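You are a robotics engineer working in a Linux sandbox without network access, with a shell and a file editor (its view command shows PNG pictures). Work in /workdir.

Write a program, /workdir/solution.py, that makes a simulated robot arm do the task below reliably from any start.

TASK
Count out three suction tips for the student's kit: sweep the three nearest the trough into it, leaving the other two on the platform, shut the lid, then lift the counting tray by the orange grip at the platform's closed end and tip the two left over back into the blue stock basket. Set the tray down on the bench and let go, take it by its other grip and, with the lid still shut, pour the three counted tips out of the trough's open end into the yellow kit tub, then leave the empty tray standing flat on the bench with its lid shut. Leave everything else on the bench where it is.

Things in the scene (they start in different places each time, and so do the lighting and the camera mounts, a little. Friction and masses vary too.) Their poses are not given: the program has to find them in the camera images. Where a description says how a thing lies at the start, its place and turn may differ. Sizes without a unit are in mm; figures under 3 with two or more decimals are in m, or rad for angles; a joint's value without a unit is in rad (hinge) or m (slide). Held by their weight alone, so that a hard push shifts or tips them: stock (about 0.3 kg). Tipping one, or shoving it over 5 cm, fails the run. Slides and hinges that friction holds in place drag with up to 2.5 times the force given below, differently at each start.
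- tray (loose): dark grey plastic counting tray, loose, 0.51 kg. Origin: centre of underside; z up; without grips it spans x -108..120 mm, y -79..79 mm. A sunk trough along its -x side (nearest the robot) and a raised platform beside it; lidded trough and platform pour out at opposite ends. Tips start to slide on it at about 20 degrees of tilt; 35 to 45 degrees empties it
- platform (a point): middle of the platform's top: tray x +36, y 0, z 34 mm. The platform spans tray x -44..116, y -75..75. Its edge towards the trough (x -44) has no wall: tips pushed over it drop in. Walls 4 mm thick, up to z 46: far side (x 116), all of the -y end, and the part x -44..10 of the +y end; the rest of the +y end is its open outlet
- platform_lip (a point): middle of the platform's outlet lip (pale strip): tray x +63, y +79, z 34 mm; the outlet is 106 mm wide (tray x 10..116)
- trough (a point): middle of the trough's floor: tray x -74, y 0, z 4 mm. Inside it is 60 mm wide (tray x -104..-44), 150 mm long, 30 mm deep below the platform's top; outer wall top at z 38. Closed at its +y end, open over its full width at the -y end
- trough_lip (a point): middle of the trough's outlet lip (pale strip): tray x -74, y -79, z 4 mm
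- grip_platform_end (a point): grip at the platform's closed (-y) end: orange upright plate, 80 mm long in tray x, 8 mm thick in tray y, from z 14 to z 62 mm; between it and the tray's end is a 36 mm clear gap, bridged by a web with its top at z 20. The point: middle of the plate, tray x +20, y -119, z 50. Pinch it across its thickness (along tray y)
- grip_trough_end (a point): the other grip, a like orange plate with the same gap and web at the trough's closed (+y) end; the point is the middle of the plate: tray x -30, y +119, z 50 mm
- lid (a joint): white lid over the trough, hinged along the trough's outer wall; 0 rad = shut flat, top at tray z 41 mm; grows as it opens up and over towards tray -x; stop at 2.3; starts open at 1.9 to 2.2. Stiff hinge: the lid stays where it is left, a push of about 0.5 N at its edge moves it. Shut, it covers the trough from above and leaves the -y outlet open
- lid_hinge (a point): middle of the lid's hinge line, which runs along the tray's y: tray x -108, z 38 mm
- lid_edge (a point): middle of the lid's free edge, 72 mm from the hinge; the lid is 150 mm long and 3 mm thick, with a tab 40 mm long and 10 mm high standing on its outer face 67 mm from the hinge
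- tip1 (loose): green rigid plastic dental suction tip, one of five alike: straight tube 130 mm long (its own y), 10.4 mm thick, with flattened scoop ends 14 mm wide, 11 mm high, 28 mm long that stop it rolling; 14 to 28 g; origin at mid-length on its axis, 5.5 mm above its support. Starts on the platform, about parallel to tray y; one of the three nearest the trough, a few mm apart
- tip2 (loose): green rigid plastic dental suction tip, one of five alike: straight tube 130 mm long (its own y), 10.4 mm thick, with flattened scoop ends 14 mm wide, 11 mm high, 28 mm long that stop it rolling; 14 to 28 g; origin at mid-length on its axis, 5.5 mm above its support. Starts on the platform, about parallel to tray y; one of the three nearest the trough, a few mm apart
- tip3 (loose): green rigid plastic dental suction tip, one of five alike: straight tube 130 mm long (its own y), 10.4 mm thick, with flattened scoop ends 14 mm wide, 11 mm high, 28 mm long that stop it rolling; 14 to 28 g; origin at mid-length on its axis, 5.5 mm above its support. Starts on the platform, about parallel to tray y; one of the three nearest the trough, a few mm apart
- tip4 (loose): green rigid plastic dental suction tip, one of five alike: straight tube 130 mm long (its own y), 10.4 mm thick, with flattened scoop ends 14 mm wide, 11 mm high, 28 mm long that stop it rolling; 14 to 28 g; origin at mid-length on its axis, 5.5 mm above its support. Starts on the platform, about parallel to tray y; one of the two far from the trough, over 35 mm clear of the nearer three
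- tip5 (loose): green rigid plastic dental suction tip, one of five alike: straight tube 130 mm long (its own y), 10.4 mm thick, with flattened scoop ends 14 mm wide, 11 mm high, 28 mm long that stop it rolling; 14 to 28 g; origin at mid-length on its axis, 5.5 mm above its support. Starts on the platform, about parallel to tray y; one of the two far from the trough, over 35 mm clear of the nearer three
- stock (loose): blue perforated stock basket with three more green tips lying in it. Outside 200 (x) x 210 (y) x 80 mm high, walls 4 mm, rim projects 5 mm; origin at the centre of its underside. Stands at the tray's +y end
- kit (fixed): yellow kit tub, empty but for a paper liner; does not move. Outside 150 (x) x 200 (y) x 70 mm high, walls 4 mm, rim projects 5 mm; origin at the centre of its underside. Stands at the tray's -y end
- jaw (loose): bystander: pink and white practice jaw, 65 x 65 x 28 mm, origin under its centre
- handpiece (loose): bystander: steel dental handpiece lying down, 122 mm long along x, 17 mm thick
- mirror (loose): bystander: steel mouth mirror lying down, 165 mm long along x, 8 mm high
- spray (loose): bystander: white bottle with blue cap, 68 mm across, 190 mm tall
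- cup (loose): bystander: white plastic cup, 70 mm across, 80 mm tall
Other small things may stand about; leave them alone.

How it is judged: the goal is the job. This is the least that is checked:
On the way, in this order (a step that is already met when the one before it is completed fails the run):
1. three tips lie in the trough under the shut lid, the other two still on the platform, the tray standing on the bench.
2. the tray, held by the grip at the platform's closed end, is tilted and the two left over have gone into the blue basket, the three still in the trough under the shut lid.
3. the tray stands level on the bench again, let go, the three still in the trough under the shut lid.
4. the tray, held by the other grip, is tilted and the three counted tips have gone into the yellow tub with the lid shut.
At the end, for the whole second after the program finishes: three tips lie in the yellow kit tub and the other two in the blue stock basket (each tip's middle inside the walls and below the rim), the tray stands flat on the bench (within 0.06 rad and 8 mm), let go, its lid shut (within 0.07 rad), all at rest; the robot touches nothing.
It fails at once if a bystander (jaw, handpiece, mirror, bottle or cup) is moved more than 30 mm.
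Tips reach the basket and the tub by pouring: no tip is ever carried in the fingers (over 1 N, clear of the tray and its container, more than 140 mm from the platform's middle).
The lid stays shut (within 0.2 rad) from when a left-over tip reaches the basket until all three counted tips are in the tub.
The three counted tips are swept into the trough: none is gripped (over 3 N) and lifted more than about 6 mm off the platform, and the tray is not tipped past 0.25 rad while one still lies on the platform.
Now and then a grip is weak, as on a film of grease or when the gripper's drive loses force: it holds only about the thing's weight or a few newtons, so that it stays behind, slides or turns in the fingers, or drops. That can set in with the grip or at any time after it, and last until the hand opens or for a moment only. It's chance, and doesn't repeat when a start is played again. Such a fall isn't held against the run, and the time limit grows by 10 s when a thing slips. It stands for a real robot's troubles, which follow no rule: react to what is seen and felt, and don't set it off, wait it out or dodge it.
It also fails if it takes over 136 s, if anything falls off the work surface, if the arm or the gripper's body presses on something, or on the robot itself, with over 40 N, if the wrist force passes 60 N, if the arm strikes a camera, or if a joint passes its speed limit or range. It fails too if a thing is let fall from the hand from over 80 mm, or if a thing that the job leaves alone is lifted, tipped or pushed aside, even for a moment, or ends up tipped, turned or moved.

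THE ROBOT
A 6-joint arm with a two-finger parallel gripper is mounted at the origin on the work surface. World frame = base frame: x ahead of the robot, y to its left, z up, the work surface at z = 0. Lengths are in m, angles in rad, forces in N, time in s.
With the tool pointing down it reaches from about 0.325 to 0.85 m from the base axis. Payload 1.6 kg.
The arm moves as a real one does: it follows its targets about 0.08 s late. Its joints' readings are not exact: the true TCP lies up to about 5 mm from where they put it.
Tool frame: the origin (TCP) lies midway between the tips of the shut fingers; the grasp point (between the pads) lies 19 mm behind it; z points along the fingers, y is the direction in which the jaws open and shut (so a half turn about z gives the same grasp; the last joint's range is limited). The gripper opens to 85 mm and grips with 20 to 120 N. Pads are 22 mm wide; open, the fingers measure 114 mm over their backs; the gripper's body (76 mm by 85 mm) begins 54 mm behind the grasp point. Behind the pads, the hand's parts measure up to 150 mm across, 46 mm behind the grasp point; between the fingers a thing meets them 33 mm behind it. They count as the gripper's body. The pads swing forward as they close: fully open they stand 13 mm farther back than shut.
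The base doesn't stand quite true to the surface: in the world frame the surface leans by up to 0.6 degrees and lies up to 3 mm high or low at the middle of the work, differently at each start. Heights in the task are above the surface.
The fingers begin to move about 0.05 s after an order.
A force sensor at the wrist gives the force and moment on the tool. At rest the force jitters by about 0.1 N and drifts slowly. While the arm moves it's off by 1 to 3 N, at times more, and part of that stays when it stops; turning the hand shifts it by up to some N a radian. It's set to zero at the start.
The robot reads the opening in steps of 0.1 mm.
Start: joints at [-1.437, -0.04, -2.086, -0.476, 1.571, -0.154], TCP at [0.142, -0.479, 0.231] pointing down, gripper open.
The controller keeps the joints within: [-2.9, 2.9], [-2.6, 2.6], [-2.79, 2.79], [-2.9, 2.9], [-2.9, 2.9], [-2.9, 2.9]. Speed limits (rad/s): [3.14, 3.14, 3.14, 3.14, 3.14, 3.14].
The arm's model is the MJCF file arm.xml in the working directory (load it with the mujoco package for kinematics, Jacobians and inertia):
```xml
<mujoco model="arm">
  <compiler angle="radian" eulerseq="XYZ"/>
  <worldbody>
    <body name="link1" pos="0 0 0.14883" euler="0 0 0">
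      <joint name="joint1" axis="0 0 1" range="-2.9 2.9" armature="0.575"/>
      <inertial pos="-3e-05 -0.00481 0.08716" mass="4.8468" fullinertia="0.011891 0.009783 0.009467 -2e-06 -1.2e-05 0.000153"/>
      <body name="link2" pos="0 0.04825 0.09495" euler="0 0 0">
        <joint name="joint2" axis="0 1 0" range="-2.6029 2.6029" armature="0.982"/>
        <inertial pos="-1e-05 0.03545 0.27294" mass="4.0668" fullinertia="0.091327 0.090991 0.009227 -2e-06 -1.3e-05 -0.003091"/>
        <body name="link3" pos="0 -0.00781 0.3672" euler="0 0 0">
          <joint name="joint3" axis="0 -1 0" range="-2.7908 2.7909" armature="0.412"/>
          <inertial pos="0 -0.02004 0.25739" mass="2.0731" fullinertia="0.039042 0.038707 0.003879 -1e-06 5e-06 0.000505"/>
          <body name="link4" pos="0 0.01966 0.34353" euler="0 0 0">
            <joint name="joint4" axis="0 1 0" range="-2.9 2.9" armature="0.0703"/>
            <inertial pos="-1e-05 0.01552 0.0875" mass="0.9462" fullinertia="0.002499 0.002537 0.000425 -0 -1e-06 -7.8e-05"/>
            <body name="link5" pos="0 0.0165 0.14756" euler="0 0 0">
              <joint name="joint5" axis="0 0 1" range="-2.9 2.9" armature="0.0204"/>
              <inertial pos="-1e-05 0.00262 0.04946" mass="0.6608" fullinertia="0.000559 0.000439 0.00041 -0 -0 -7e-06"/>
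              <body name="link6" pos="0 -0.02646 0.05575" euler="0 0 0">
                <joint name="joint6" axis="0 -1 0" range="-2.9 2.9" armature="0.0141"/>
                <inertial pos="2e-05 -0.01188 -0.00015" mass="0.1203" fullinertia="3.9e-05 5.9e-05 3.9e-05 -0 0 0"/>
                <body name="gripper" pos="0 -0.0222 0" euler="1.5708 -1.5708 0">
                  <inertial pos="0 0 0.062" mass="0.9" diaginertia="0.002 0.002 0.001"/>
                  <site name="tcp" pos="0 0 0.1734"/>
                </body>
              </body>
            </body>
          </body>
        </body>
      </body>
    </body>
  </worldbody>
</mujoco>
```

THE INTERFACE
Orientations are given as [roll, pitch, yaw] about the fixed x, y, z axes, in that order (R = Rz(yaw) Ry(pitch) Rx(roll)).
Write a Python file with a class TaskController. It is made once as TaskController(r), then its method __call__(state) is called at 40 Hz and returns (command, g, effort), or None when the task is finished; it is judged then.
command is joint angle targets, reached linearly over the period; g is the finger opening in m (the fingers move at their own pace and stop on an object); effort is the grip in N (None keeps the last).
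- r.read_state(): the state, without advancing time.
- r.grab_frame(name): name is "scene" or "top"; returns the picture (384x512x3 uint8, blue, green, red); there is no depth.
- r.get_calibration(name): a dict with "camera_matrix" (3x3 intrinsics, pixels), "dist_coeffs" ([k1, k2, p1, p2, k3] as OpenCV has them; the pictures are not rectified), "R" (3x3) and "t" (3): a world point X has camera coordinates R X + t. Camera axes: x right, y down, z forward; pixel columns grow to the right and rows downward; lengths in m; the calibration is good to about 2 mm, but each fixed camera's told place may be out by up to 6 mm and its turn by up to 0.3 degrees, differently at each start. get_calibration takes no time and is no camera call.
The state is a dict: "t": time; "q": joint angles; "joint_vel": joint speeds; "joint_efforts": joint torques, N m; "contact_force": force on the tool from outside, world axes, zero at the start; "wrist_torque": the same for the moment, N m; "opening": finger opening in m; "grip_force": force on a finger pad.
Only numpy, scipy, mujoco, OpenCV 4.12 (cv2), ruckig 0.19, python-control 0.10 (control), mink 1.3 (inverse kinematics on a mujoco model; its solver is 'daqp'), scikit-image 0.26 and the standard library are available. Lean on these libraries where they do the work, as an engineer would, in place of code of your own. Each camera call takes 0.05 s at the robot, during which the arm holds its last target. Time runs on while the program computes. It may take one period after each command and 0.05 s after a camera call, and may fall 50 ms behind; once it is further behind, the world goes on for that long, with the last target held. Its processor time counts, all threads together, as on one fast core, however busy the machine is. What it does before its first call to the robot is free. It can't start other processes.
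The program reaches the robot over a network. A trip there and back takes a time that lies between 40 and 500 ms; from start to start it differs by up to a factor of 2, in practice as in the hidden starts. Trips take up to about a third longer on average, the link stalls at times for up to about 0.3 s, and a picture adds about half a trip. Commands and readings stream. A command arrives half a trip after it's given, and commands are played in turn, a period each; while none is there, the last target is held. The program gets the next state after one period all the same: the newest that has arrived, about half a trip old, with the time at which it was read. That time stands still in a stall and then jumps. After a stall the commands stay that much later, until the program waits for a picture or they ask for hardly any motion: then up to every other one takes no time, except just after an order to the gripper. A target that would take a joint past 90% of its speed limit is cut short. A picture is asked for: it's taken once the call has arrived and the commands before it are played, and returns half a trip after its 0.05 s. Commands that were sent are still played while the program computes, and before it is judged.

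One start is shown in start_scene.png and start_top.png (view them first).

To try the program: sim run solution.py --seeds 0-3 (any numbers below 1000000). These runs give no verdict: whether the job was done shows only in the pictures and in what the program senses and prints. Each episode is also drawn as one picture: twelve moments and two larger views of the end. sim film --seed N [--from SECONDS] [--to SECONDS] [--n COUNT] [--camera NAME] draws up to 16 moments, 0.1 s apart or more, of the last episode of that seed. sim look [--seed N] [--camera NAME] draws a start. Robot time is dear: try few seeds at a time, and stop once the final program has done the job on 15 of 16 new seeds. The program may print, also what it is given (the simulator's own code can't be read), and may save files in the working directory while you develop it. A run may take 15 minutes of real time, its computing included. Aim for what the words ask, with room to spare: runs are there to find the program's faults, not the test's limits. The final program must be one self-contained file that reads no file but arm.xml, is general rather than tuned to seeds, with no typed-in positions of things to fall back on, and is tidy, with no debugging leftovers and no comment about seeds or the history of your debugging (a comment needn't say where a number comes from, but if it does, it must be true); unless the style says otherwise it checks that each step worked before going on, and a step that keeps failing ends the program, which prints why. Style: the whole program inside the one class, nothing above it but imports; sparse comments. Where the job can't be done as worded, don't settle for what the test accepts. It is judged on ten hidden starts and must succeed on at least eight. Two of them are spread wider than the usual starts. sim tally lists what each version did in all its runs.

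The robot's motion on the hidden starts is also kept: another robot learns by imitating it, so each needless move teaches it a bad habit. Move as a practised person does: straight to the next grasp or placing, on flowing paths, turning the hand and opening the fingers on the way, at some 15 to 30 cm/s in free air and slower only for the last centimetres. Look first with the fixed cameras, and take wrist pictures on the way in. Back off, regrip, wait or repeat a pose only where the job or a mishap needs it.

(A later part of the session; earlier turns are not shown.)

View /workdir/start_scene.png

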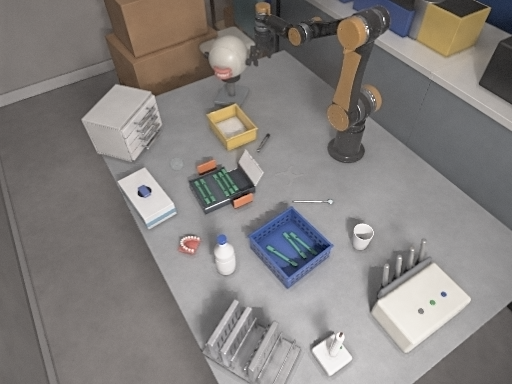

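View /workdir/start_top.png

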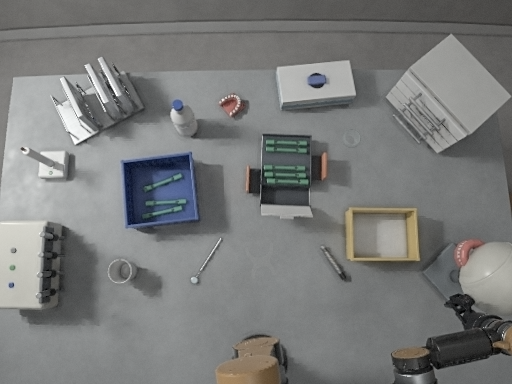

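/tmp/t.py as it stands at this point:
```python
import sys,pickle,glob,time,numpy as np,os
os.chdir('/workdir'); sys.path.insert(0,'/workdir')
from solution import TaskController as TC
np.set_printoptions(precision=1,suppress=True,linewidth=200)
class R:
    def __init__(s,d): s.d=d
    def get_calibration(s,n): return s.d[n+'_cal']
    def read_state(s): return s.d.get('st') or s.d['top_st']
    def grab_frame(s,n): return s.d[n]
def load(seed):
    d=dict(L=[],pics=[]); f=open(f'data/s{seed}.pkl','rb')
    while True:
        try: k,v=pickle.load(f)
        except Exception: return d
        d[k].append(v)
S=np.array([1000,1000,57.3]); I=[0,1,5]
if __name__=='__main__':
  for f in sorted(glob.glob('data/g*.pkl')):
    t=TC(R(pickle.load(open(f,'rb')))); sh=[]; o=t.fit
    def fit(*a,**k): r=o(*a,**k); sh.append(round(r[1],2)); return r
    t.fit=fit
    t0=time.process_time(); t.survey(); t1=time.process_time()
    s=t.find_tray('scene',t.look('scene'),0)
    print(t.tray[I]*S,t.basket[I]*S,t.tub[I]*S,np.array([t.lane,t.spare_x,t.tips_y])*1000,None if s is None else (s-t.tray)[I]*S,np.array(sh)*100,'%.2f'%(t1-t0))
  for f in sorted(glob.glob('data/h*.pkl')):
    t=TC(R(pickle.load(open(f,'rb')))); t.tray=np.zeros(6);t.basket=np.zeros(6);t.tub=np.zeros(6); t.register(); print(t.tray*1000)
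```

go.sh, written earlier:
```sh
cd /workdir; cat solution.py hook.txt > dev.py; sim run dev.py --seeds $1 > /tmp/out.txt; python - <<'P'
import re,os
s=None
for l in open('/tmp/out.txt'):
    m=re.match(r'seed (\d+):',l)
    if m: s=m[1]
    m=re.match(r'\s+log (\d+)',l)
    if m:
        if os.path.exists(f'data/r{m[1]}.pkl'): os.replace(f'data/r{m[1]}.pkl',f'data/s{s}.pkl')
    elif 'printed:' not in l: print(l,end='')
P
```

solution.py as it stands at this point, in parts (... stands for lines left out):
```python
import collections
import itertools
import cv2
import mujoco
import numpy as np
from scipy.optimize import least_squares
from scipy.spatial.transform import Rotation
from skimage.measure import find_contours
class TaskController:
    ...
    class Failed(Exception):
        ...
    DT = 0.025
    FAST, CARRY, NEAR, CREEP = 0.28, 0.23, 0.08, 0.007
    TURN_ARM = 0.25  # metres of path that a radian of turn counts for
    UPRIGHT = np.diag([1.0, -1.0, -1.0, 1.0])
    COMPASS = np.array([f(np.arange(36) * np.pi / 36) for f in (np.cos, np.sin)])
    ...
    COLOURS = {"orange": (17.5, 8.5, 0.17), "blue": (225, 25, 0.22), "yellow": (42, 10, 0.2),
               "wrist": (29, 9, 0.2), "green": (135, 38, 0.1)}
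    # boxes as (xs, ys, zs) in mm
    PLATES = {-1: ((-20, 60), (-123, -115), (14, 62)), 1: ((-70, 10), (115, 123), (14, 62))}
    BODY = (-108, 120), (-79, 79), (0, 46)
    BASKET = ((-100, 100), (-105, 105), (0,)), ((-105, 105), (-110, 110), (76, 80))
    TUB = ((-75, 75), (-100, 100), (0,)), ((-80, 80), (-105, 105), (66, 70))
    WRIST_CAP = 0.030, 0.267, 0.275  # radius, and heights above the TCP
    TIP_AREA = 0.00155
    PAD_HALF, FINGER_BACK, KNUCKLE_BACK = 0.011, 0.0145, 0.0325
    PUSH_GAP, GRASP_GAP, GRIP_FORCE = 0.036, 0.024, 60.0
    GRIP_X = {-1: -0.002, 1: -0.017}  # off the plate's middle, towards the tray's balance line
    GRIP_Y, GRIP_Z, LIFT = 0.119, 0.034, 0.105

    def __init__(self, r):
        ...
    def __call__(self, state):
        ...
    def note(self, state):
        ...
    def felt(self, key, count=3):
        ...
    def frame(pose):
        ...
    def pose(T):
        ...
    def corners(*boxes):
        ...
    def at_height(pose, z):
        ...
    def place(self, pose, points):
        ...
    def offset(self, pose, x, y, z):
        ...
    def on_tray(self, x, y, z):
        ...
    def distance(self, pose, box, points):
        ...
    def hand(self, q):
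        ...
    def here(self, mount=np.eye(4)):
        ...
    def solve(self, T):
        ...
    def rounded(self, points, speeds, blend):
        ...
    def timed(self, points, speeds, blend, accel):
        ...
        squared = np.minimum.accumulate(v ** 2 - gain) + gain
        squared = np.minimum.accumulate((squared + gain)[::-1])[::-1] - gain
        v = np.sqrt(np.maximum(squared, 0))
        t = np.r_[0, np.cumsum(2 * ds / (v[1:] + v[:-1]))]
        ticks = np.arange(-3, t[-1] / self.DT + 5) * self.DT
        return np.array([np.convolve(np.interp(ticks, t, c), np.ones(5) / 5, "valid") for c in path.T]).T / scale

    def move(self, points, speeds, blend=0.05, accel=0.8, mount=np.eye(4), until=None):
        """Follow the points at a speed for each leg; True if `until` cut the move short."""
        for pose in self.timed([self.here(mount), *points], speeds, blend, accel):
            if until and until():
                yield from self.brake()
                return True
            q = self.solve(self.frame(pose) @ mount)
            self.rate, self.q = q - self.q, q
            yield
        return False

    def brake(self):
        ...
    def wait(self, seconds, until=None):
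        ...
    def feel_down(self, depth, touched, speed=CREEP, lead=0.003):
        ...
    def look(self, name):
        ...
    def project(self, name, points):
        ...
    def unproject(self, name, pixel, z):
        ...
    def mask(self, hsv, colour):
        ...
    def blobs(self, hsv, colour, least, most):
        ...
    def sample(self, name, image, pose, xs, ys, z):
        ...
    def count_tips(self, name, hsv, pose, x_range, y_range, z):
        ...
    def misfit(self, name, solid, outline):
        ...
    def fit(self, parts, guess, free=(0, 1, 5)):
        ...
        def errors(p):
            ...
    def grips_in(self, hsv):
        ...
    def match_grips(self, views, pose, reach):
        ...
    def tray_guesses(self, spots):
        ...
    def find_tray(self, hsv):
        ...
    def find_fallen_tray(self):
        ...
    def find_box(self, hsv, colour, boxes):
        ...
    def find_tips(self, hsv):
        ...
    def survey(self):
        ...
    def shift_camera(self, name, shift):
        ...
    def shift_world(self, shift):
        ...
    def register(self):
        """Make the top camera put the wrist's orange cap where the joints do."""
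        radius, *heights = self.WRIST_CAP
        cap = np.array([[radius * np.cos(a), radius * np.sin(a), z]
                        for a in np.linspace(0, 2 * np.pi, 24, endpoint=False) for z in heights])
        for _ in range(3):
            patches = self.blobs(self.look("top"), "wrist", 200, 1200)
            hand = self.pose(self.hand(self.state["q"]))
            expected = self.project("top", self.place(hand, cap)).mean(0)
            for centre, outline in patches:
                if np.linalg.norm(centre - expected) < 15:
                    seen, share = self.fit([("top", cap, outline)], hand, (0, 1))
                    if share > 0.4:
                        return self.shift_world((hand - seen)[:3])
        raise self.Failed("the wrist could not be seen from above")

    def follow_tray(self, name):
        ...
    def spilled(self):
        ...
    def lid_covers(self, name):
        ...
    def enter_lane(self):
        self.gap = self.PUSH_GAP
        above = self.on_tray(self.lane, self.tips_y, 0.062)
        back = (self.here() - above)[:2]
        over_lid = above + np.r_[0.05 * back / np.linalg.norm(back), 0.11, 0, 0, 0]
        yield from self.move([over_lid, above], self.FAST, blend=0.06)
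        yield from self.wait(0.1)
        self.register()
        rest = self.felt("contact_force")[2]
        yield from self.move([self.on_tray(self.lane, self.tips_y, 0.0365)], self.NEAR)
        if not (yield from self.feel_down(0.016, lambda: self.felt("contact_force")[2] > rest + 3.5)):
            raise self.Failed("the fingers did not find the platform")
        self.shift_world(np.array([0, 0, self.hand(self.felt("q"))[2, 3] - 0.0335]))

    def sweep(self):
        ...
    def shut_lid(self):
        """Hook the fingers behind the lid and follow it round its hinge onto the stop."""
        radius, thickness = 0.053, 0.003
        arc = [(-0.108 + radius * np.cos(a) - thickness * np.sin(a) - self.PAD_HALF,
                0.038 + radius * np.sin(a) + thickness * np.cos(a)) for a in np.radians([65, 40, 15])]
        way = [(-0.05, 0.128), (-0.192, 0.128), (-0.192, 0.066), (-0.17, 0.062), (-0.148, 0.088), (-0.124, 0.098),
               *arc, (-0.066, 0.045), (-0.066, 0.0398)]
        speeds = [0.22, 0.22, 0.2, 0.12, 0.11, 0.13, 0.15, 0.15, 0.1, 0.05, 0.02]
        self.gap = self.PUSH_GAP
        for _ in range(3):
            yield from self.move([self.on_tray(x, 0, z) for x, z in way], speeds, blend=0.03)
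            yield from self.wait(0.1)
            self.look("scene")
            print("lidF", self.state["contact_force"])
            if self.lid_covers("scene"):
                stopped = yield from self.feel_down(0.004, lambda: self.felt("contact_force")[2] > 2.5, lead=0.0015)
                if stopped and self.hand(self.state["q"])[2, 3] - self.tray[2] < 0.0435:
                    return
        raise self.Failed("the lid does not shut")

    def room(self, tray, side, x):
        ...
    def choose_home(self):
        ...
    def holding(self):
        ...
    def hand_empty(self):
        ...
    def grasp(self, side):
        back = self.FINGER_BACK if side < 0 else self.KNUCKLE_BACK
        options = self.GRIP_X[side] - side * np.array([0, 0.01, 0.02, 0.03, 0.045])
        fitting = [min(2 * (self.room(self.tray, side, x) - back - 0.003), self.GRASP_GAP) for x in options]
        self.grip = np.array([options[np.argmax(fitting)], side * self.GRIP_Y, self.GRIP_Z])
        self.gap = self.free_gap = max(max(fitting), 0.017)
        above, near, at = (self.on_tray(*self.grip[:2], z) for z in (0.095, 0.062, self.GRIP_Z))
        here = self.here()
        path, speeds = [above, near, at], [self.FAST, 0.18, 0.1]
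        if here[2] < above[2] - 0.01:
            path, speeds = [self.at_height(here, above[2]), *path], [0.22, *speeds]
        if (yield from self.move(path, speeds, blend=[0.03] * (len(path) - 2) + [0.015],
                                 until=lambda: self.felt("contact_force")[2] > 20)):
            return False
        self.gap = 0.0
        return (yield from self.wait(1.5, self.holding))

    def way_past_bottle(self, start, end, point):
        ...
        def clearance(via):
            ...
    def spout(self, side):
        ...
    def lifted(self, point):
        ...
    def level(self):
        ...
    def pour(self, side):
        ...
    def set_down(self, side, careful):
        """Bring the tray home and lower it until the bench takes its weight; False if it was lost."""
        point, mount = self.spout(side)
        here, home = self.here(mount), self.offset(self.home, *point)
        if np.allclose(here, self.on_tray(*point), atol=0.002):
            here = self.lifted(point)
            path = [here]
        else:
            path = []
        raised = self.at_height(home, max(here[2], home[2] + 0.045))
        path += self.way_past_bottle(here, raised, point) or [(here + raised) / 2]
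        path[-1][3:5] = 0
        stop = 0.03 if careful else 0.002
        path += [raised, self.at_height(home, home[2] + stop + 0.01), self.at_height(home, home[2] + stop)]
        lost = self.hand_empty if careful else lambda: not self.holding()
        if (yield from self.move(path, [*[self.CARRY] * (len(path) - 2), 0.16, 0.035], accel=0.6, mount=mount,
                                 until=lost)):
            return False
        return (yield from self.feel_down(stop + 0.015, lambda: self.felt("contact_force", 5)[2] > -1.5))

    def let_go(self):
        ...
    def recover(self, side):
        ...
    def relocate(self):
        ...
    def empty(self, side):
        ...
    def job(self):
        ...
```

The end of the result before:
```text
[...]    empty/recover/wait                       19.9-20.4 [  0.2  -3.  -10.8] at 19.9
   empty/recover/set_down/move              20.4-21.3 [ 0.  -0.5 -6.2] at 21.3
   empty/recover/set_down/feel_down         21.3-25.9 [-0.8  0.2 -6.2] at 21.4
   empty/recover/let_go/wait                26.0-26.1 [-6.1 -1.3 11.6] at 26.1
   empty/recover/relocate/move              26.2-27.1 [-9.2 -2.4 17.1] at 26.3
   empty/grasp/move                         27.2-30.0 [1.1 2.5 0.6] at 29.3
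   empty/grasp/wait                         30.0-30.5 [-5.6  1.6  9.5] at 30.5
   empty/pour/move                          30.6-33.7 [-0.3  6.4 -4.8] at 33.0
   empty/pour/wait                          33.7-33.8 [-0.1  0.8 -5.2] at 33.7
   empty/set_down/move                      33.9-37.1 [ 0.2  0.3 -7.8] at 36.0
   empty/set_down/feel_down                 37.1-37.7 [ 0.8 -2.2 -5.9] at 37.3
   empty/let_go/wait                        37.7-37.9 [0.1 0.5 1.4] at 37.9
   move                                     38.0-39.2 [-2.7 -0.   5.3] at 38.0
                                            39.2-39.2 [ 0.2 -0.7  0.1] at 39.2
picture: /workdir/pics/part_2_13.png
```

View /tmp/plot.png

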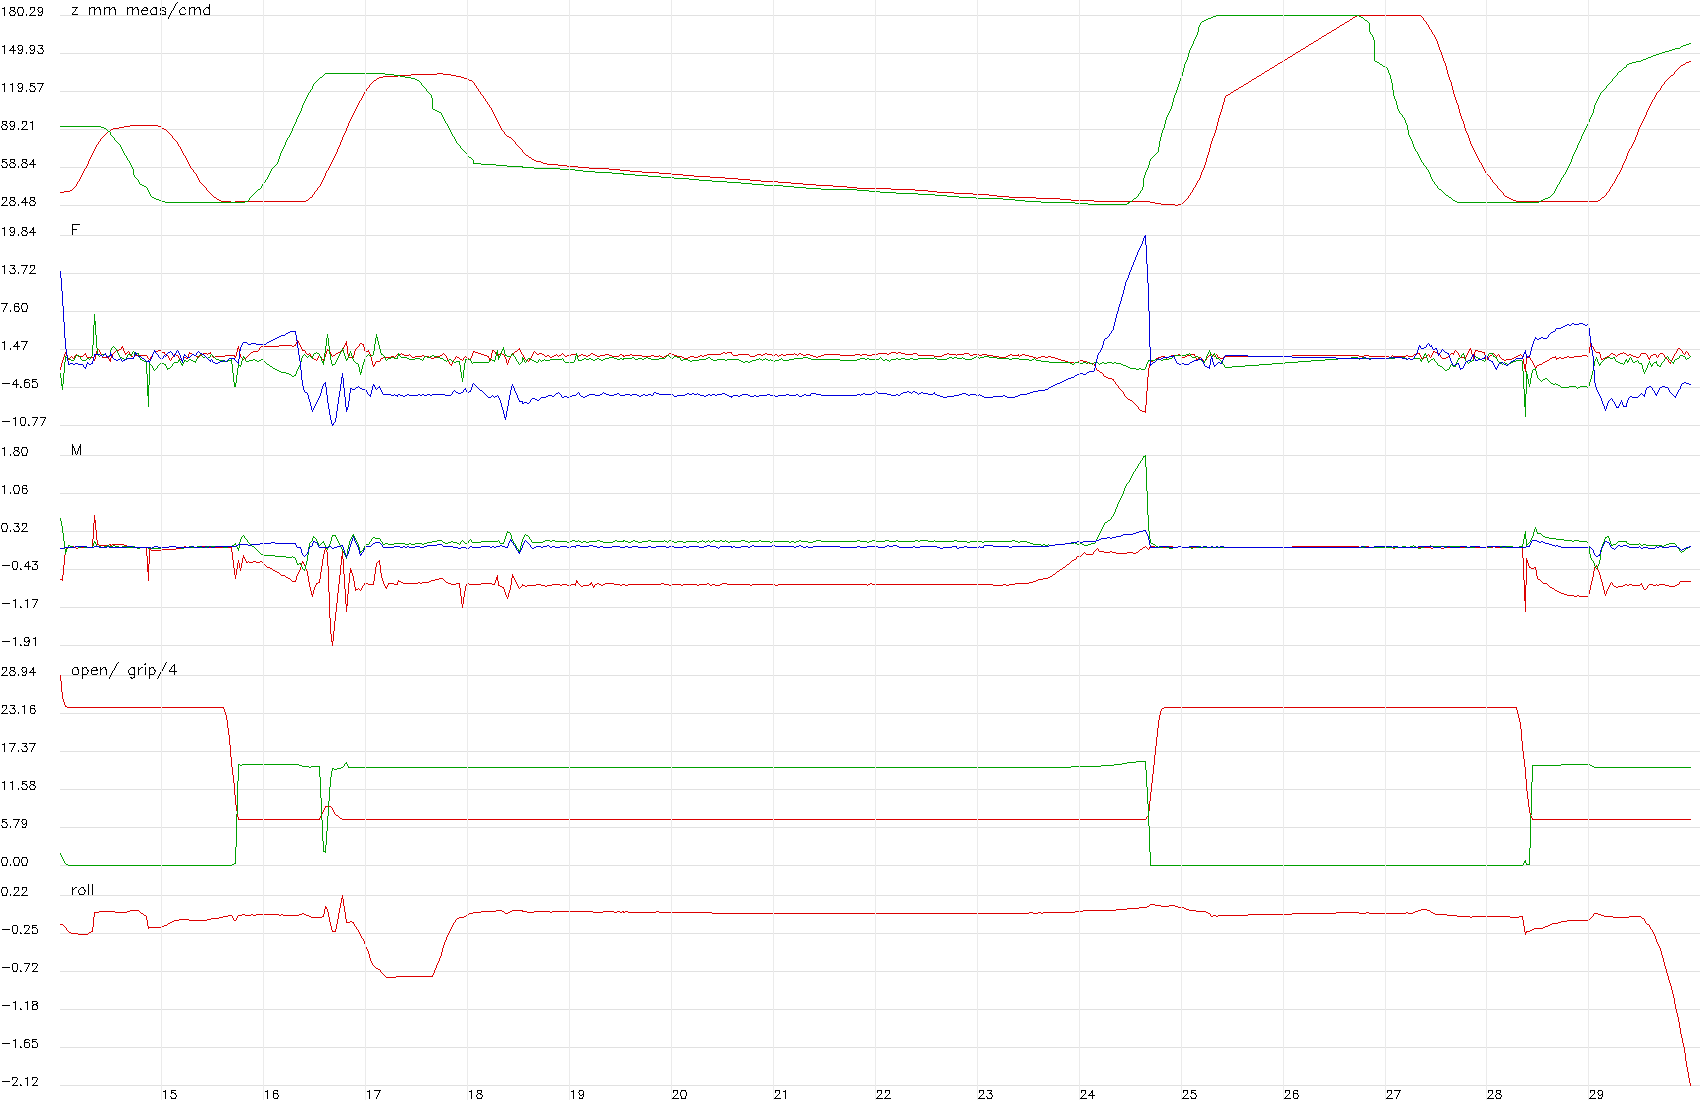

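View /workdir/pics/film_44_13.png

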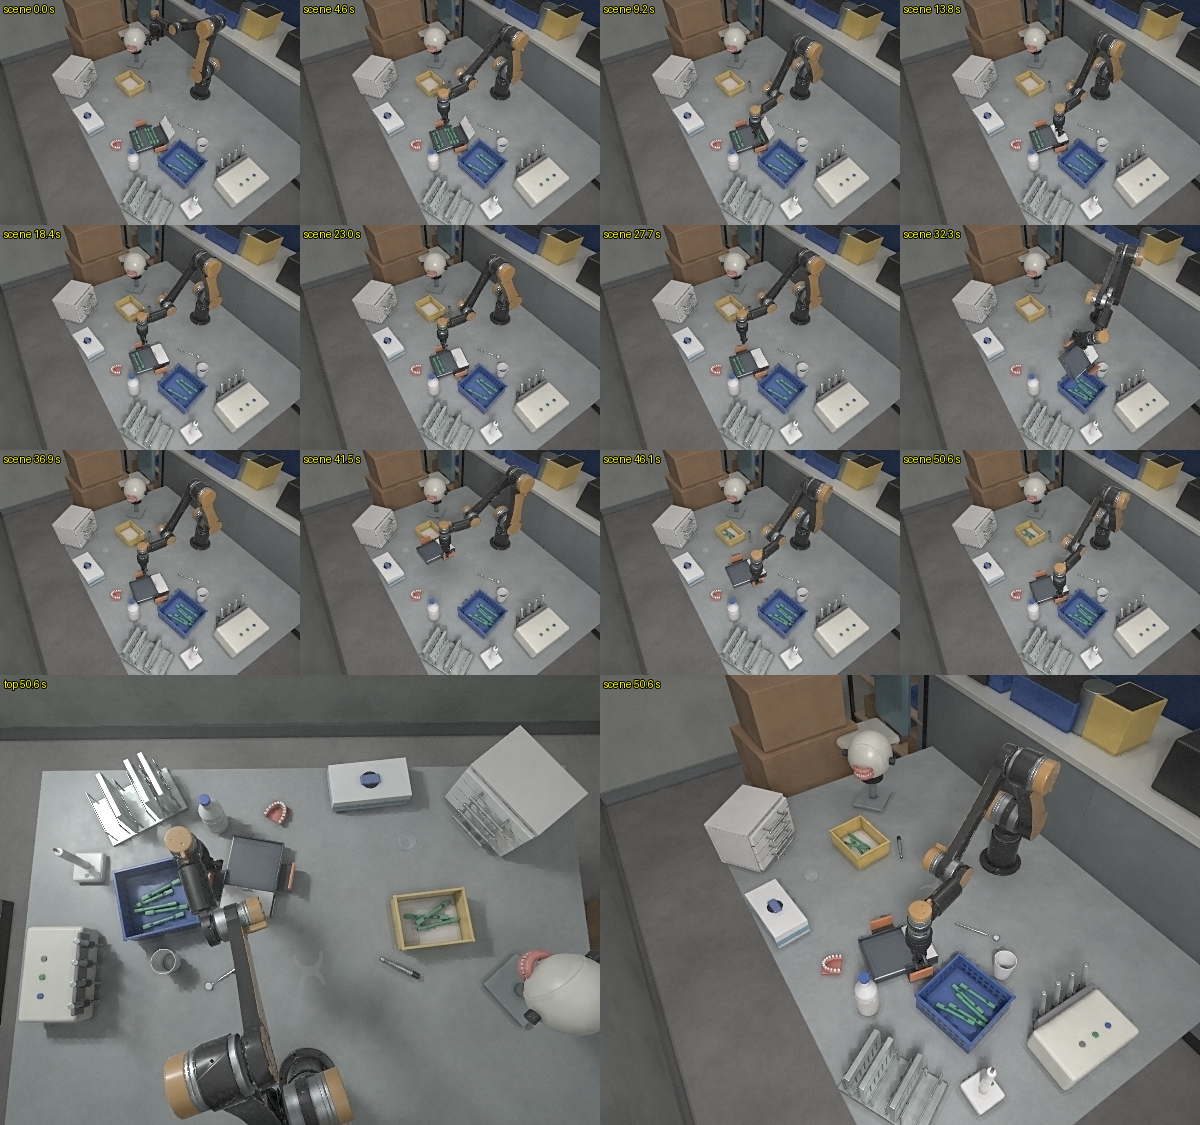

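```bash
cd /workdir; cat > /tmp/w6.py <<'E'
from t import *
np.set_printoptions(precision=1)
class RR:
    def __init__(s,d): s.d=d; s.p=d['pics'][0]
    def get_calibration(s,n): return s.d['pics'][0]['cams'][n]
    def read_state(s): return s.p['st']
    def grab_frame(s,n): return s.p['im']
A={-1:[],1:[]}; SH=[]
for sd in sys.argv[1:]:
    d=load(sd); r=RR(d); t=TC(r); o=[]
    c0=d['pics'][0]['cams']['top']; c1=d['pics'][3]['cams']['top']; sh=c0['R'].T@(c0['t']-c1['t'])*1000; SH.append(sh)
    for p in d['pics'][3:]:
        r.p=p; t.cameras=p['cams']; h=t.pose(t.hand(p['st']['q']))
        if p['n']=='top' and h[2]<.05:
            hsv=t.look('top'); loc=(h[:3]-p['tray'][:3])@t.frame(p['tray'])[:3,:3]; side=int(np.sign(loc[1]))
            for part in t.match_grips({'top':t.grips_in(hsv)},p['tray'],8):
                e=(t.fit([part],p['tray'],(0,1))[0]-p['tray'])[:3]@t.frame(p['tray'])[:3,:3]*1000; A[side].append(e[:2]); o.append((side,e[:2]))
    print(sd,sh,'y %.2f'%d['pics'][3]['tray'][1],o)
for s in A: print(s,np.mean(A[s],0),np.std(A[s],0))
print(np.mean(SH,0),np.std(SH,0))
E
python /tmp/w6.py 2 3 4 5 6 7 8 9 10 11 12 13
```

```text
2 [-5.6  0.8 -4.9] y -0.12 [(-1, array([4.4, 1.7])), (1, array([-3.9,  1.5]))]
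3 [-1.   3.9 -4.6] y 0.07 [(-1, array([0.1, 1.6])), (1, array([ 3.6, -0.2]))]
4 [ 5.2  2.7 -0.9] y 0.08 [(-1, array([1.6, 4.5])), (1, array([-0. ,  3.9]))]
5 [ 2.6  2.  -4.8] y -0.02 [(-1, array([3.2, 2. ])), (1, array([-1.5,  2.5]))]
6 [ 2.8  1.  -2.2] y 0.02 [(-1, array([0.8, 0.4])), (1, array([ 2. , -0.9]))]
7 [ 3.6  1.9 -2. ] y -0.03 [(-1, array([1.2, 2. ])), (1, array([-0.3,  1.4]))]
8 [ 0.1  4.4 -3.9] y -0.04 [(-1, array([ 3.4, -1.3])), (1, array([ 1.1, -1.3]))]
9 [-5.6 -1.9 -4.4] y -0.13 [(-1, array([ 2.9, -2.9])), (1, array([ 0. , -1.5]))]
10 [ 2.5  3.  -3.4] y -0.08 [(-1, array([1.3, 3.1])), (1, array([-2.1,  2.3]))]
11 [ 6.7  0.5 -5.3] y -0.07 [(-1, array([-0.2,  1.9])), (1, array([-0.8,  1. ]))]
12 [ 0.5 -0.9 -1.4] y 0.05 [(1, array([0.9, 3.7]))]
13 [-5.1 -1.7 -3.6] y 0.16 [(-1, array([-0.5,  5.5])), (1, array([3.1, 3.1]))]
-1 [1.6 1.7] [1.5 2.3]
1 [0.2 1.3] [2.1 1.8]
[ 0.6  1.3 -3.5] [4.  2.  1.4]
```

```bash
cd /workdir; python - <<'E'
s=open('solution.py').read()
def rep(a,b):
    global s
    assert s.count(a)==1,(s.count(a),a); s=s.replace(a,b)
rep("WRIST_CAP = 0.030, 0.267, 0.275  # radius, and heights above the TCP","WRIST_CAP = 0.030, -0.0013, 0.267, 0.275  # radius, sideways offset, heights above the TCP")
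rep("radius, *heights = self.WRIST_CAP","radius, aside, *heights = self.WRIST_CAP")
rep("radius * np.sin(a), z]","aside + radius * np.sin(a), z]")
rep("self.tips_y, 0.0365)], self.NEAR)","self.tips_y, 0.0355)], self.NEAR)")
rep("self.gap = self.free_gap = max(max(fitting), 0.017)","self.free_gap = max(max(fitting), 0.02)")
rep('''mount=np.eye(4), until=None):
        """Follow the points at a speed for each leg; True if `until` cut the move short."""
        for pose in self.timed([self.here(mount), *points], speeds, blend, accel):
''','''mount=np.eye(4), gap=None, until=None):
        """Follow the points at a speed for each leg; True if `until` cut the move short."""
        for tick, pose in enumerate(self.timed([self.here(mount), *points], speeds, blend, accel)):
            if gap and tick == 10:
                self.gap = gap
''')
rep("+ [0.015],\n","+ [0.015], gap=self.free_gap,\n")
rep("        self.gap = self.PUSH_GAP\n        above =","        above =")
rep("self.FAST, blend=0.06)","self.FAST, blend=0.06, gap=self.PUSH_GAP)")
rep("        self.gap = self.PUSH_GAP\n        for _","        for _")
rep("for x, z in way], speeds, blend=0.03)","for x, z in way], speeds, blend=0.03, gap=self.PUSH_GAP)")
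rep("stop = 0.03 if careful else 0.002","stop, speed, lead = (0.022, 0.012, 0.005) if careful else (0.002, self.CREEP, 0.003)")
rep('''self.felt("contact_force", 5)[2] > -1.5))''','''self.felt("contact_force", 5)[2] > -1.5,
                                          speed, lead))''')
open('solution.py','w').write(s)
h=open('hook.txt').read()
h=h.replace("print('inject',c); break","print('inject',c); self.GRIP_Z=c.pop(); break")
open('hook.txt','w').write(h)
E
echo '[["x",-1,1,25,0.016,0.044],["pour",-1,75,10,0.016,0.034],["pour",1,70,10,0.016,0.034],["set_down",-1,12,10,0.016,0.034]]' > inject.json; rmdir data/lock* 2>/dev/null; time bash go.sh 14-17
```

```text
seed 14: ran (35.28 s, 0.08 s of it while the program computed)
  peaks (forces smoothed over 0.04 s; joint_speed as a share of its limit): {'wrist_N': 20.9, 'joint_speed': 0.45}
    inject ['x', -1, 1, 25, 0.016, 0.044]
    sweep 0.013629032 4.637268
    lidF [-3.4872  0.3887  5.3817]
    lid 2.0416007
    moved scene [ 0.4366  0.2261 -0.1014 -0.0796]
    pour 0.0 [ 0.1383 -0.1539 -5.9137] [ 0.8123 -0.2193  0.0122] 0.006432
    moved top [ 1.2877 -3.164 ]
    spill 1
    pour 0.0 [ 0.0375  0.2754 -5.4206] [-0.8169 -0.1556 -0.0128] 0.006432
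    moved top [ 2.072  -2.6228]
    spill 0
    tub 3.6279132
seed 15: ran (24.77 s, 0.08 s of it while the program computed)
  peaks (forces smoothed over 0.04 s; joint_speed as a share of its limit): {'wrist_N': 27.36, 'joint_speed': 0.31}
    inject ['pour', -1, 75, 10, 0.016, 0.034]
    sweep 0.0 3.9866128
    lidF [-7.3762  1.084  12.4026]
    lid 2.1557145
    moved scene [ 0.4423  1.8649 -0.1546 -1.0414]
    inject at 16.5167
    slip 16.9667
    relocate None
    relocate None
    relocate None
    Stopped: the tray cannot be found again
seed 16: ran (42.14 s, 0.35 s of it while the program computed)
  peaks (forces smoothed over 0.04 s; joint_speed as a share of its limit): {'wrist_N': 20.97, 'joint_speed': 0.44}
    inject ['pour', 1, 70, 10, 0.016, 0.034]
    sweep 0.0 4.429168
    lidF [-4.3594  0.1681  8.7042]
    lid 2.2082384
    moved scene [ 0.4714  0.5059 -0.2001 -0.2009]
    pour 0.0 [ 0.3777  0.1747 -5.6662] [ 0.7671 -0.0098  0.0126] 0.006968
    moved top [0.9292 1.2229]
    spill 5
    inject at 25.95
    slip 26.4083
    relocate [ 0.546  -0.1677  0.0228 -0.2921  0.0013  0.0752]
    spill 1
    pour 0.0 [-0.0103  0.1098 -4.9401] [-0.7752  0.0043 -0.0097] 0.006968
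    moved top [ 2.0576 -0.2106]
    spill 10
    tub 3.5095413
seed 17: ran (23.85 s, 0.27 s of it while the program computed)
  peaks (forces smoothed over 0.04 s; joint_speed as a share of its limit): {'wrist_N': 19.45, 'joint_speed': 0.41}
    inject ['set_down', -1, 12, 10, 0.016, 0.034]
    sweep 0.0 4.096711
    lidF [-3.7533 -0.2889  7.6825]
    lid 1.8807869
    moved scene [ 8.9235 -0.9261  0.8889 -0.8239]
    pour 0.0 [-0.4346 -0.0024 -5.3585] [ 0.8124 -0.1739  0.0115] 0.006834
    inject at 19.0667
    slip 19.6917
    relocate [ 0.4362  0.1187  0.0276  0.3715 -0.0559 -0.0265]
    spill 143
    Stopped: a tip has fallen on the bench
seed 14 drawn, picture: /workdir/pics/film_48_14.png
seed 15 drawn, picture: /workdir/pics/film_48_15.png
seed 16 drawn, picture: /workdir/pics/film_48_16.png
seed 17 drawn, picture: /workdir/pics/film_48_17.png
4 run

real	1m12.227s
user	0m0.064s
sys	0m0.008s
```

```bash
cd /workdir; python - <<'E'
import sys; sys.path.insert(0,'/tmp')
from t import *
import cv2
rows=[]
for sd,ix in ((15,(-6,-5,-4,-3)),(17,(-2,-1)),(16,(-4,-3))):
    d=load(sd)
    for i in ix:
        p=d['pics'][i]; c=p['im'][90:290,70:400] if p['n']=='top' else p['im'][100:300,90:420]
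        rows.append(cv2.resize(c,None,fx=2.8,fy=2.8,interpolation=cv2.INTER_CUBIC))
cv2.imwrite('/tmp/m.png',np.vstack([np.hstack(rows[i:i+2]) for i in range(0,8,2)]))
L=load(14)['L']
for l in L[::12]:
    if l[2]==0: print(l[3][6:12],round(l[0]['opening']*1e3,2),round(l[0]['grip_force']),end='; ')
E
```

View /tmp/m.png

```text
grasp/ 23.99 0; pour/m 6.43 61; pour/m 6.43 61; pour/m 6.43 62; pour/m 6.43 61; pour/m 6.43 61; pour/m 6.43 61; pour/m 6.43 61; pour/m 6.43 61; pour/m 6.43 61; pour/m 6.43 61; pour/m 6.43 61; pour/m 6.43 61; pour/w 6.43 64; set_do 6.43 64; set_do 6.43 64; set_do 6.43 64; set_do 6.43 64; set_do 6.43 64; set_do 6.43 64; set_do 6.43 64; set_do 6.43 65; set_do 6.43 64; set_do 6.43 64; set_do 6.43 64; set_do 6.43 64; grasp/ 23.99 0; grasp/ 23.99 0; pour/m 6.43 61; pour/m 6.43 61; pour/m 6.43 61; pour/m 6.43 61; pour/m 6.43 60; pour/m 6.43 61; pour/m 6.43 61; pour/m 6.43 61; pour/m 6.43 60; pour/m 6.43 60; pour/m 6.43 60; pour/w 6.43 61; set_do 6.43 61; set_do 6.43 60; set_do 6.43 61; set_do 6.43 61; set_do 6.43 61; set_do 6.43 61; set_do 6.43 61; set_do 6.43 61; set_do 6.43 61; set_do 6.43 61; set_do 6.43 61;
```

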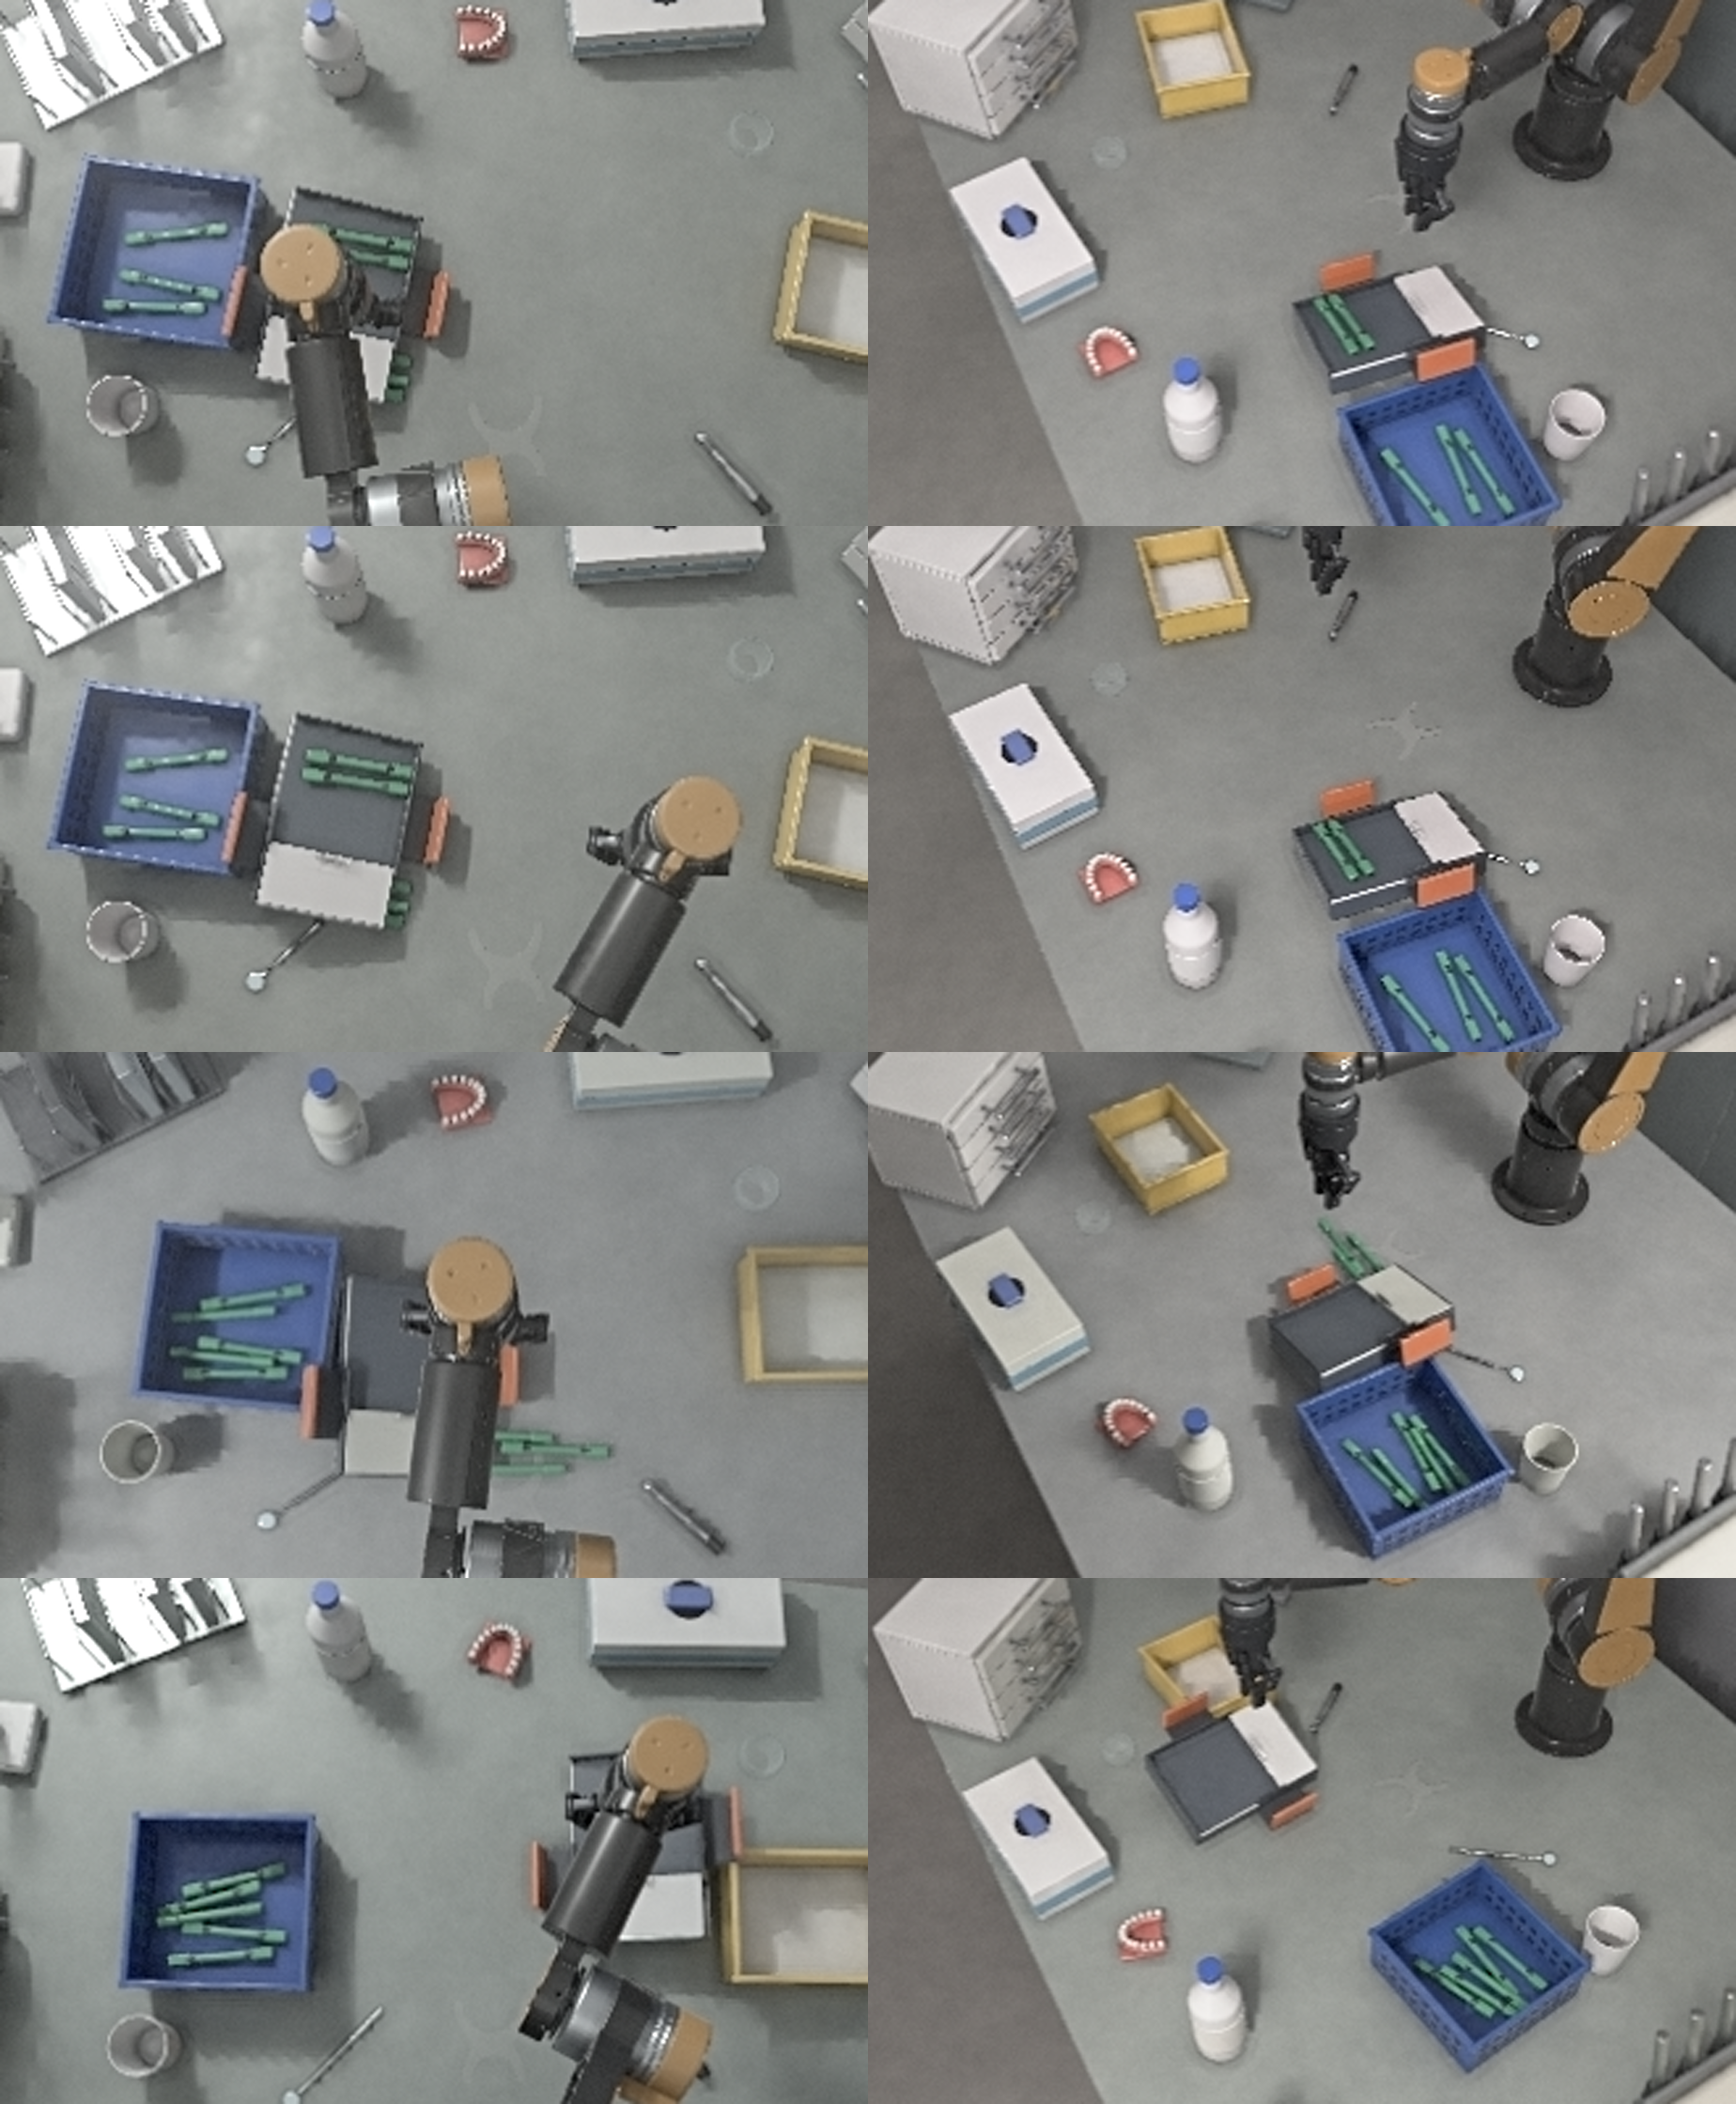

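```bash
cd /workdir; cat > /tmp/w7.py <<'E'
from t import *
import cv2
np.set_printoptions(precision=3)
class RR:
    def __init__(s,d,i): s.d=d; s.ps=d['pics'][i:][:2]
    def get_calibration(s,n): return s.ps[0]['cams'][n]
    def read_state(s): return s.ps[0]['st']
    def grab_frame(s,n): return [p for p in s.ps if p['n']==n][0]['im']
ims=[]
for sd,i in ((15,-6),(15,-4),(15,-2),(16,-4),(17,-2),(11,-6),(11,-4)):
    d=load(sd); r=RR(d,i); t=TC(r); t.home=d['pics'][4]['tray']; o=t.fit; print(sd,i)
    def fit(*a,**k): q=o(*a,**k); print('    ',len(a[0]),q); return q
    t.fit=fit; t0=time.process_time(); p=t.find_fallen_tray(); print('  ->',p,time.process_time()-t0)
    if sd==15 and i==-4:
      for n in t.cameras:
        z=cv2.resize(r.grab_frame(n),None,fx=5,fy=5,interpolation=cv2.INTER_CUBIC)
        for c,out in t.grips_in(t.pictures[n]): cv2.polylines(z,[((out+.5)*5).astype(np.int32)],True,(0,255,0))
        ims.append(z[800:1300,600:1300] if n=='top' else z[850:1350,1100:1800])
cv2.imwrite('/tmp/m.png',np.hstack(ims))
E
python /tmp/w7.py
```

View /tmp/m.png

```text
15 -6
  -> None 0.022504974000000066
15 -4
  -> None 0.017057589999999845
15 -2
  -> None 0.016109481999999842
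16 -4
     4 (array([ 0.546, -0.168,  0.023, -0.292,  0.001,  0.075]), np.float64(0.8679245283018868))
     3 (array([ 0.546, -0.168,  0.023, -0.296, -0.001,  0.074]), np.float64(0.8526645768025078))
     3 (array([ 0.55 , -0.166,  0.024, -0.281, -0.078,  0.111]), np.float64(0.9508196721311475))
  -> [ 0.546 -0.168  0.023 -0.292  0.001  0.075] 0.34517904099999996
17 -2
     3 (array([ 0.436,  0.112, -0.013,  0.064,  0.023, -0.028]), np.float64(0.7882736156351792))
     4 (array([ 0.436,  0.119,  0.028,  0.371, -0.056, -0.026]), np.float64(0.9299516908212561))
  -> [ 0.436  0.119  0.028  0.371 -0.056 -0.026] 0.28478170699999983
11 -6
  -> None 0.03256746299999991
11 -4
     4 (array([ 0.606, -0.065, -0.005, -0.013,  0.01 , -0.365]), np.float64(0.8909952606635071))
     4 (array([ 0.607, -0.065, -0.005,  0.   ,  0.   , -0.365]), np.float64(0.9004739336492891))
  -> [ 0.607 -0.065 -0.005  0.     0.    -0.365] 0.21165807899999978
```

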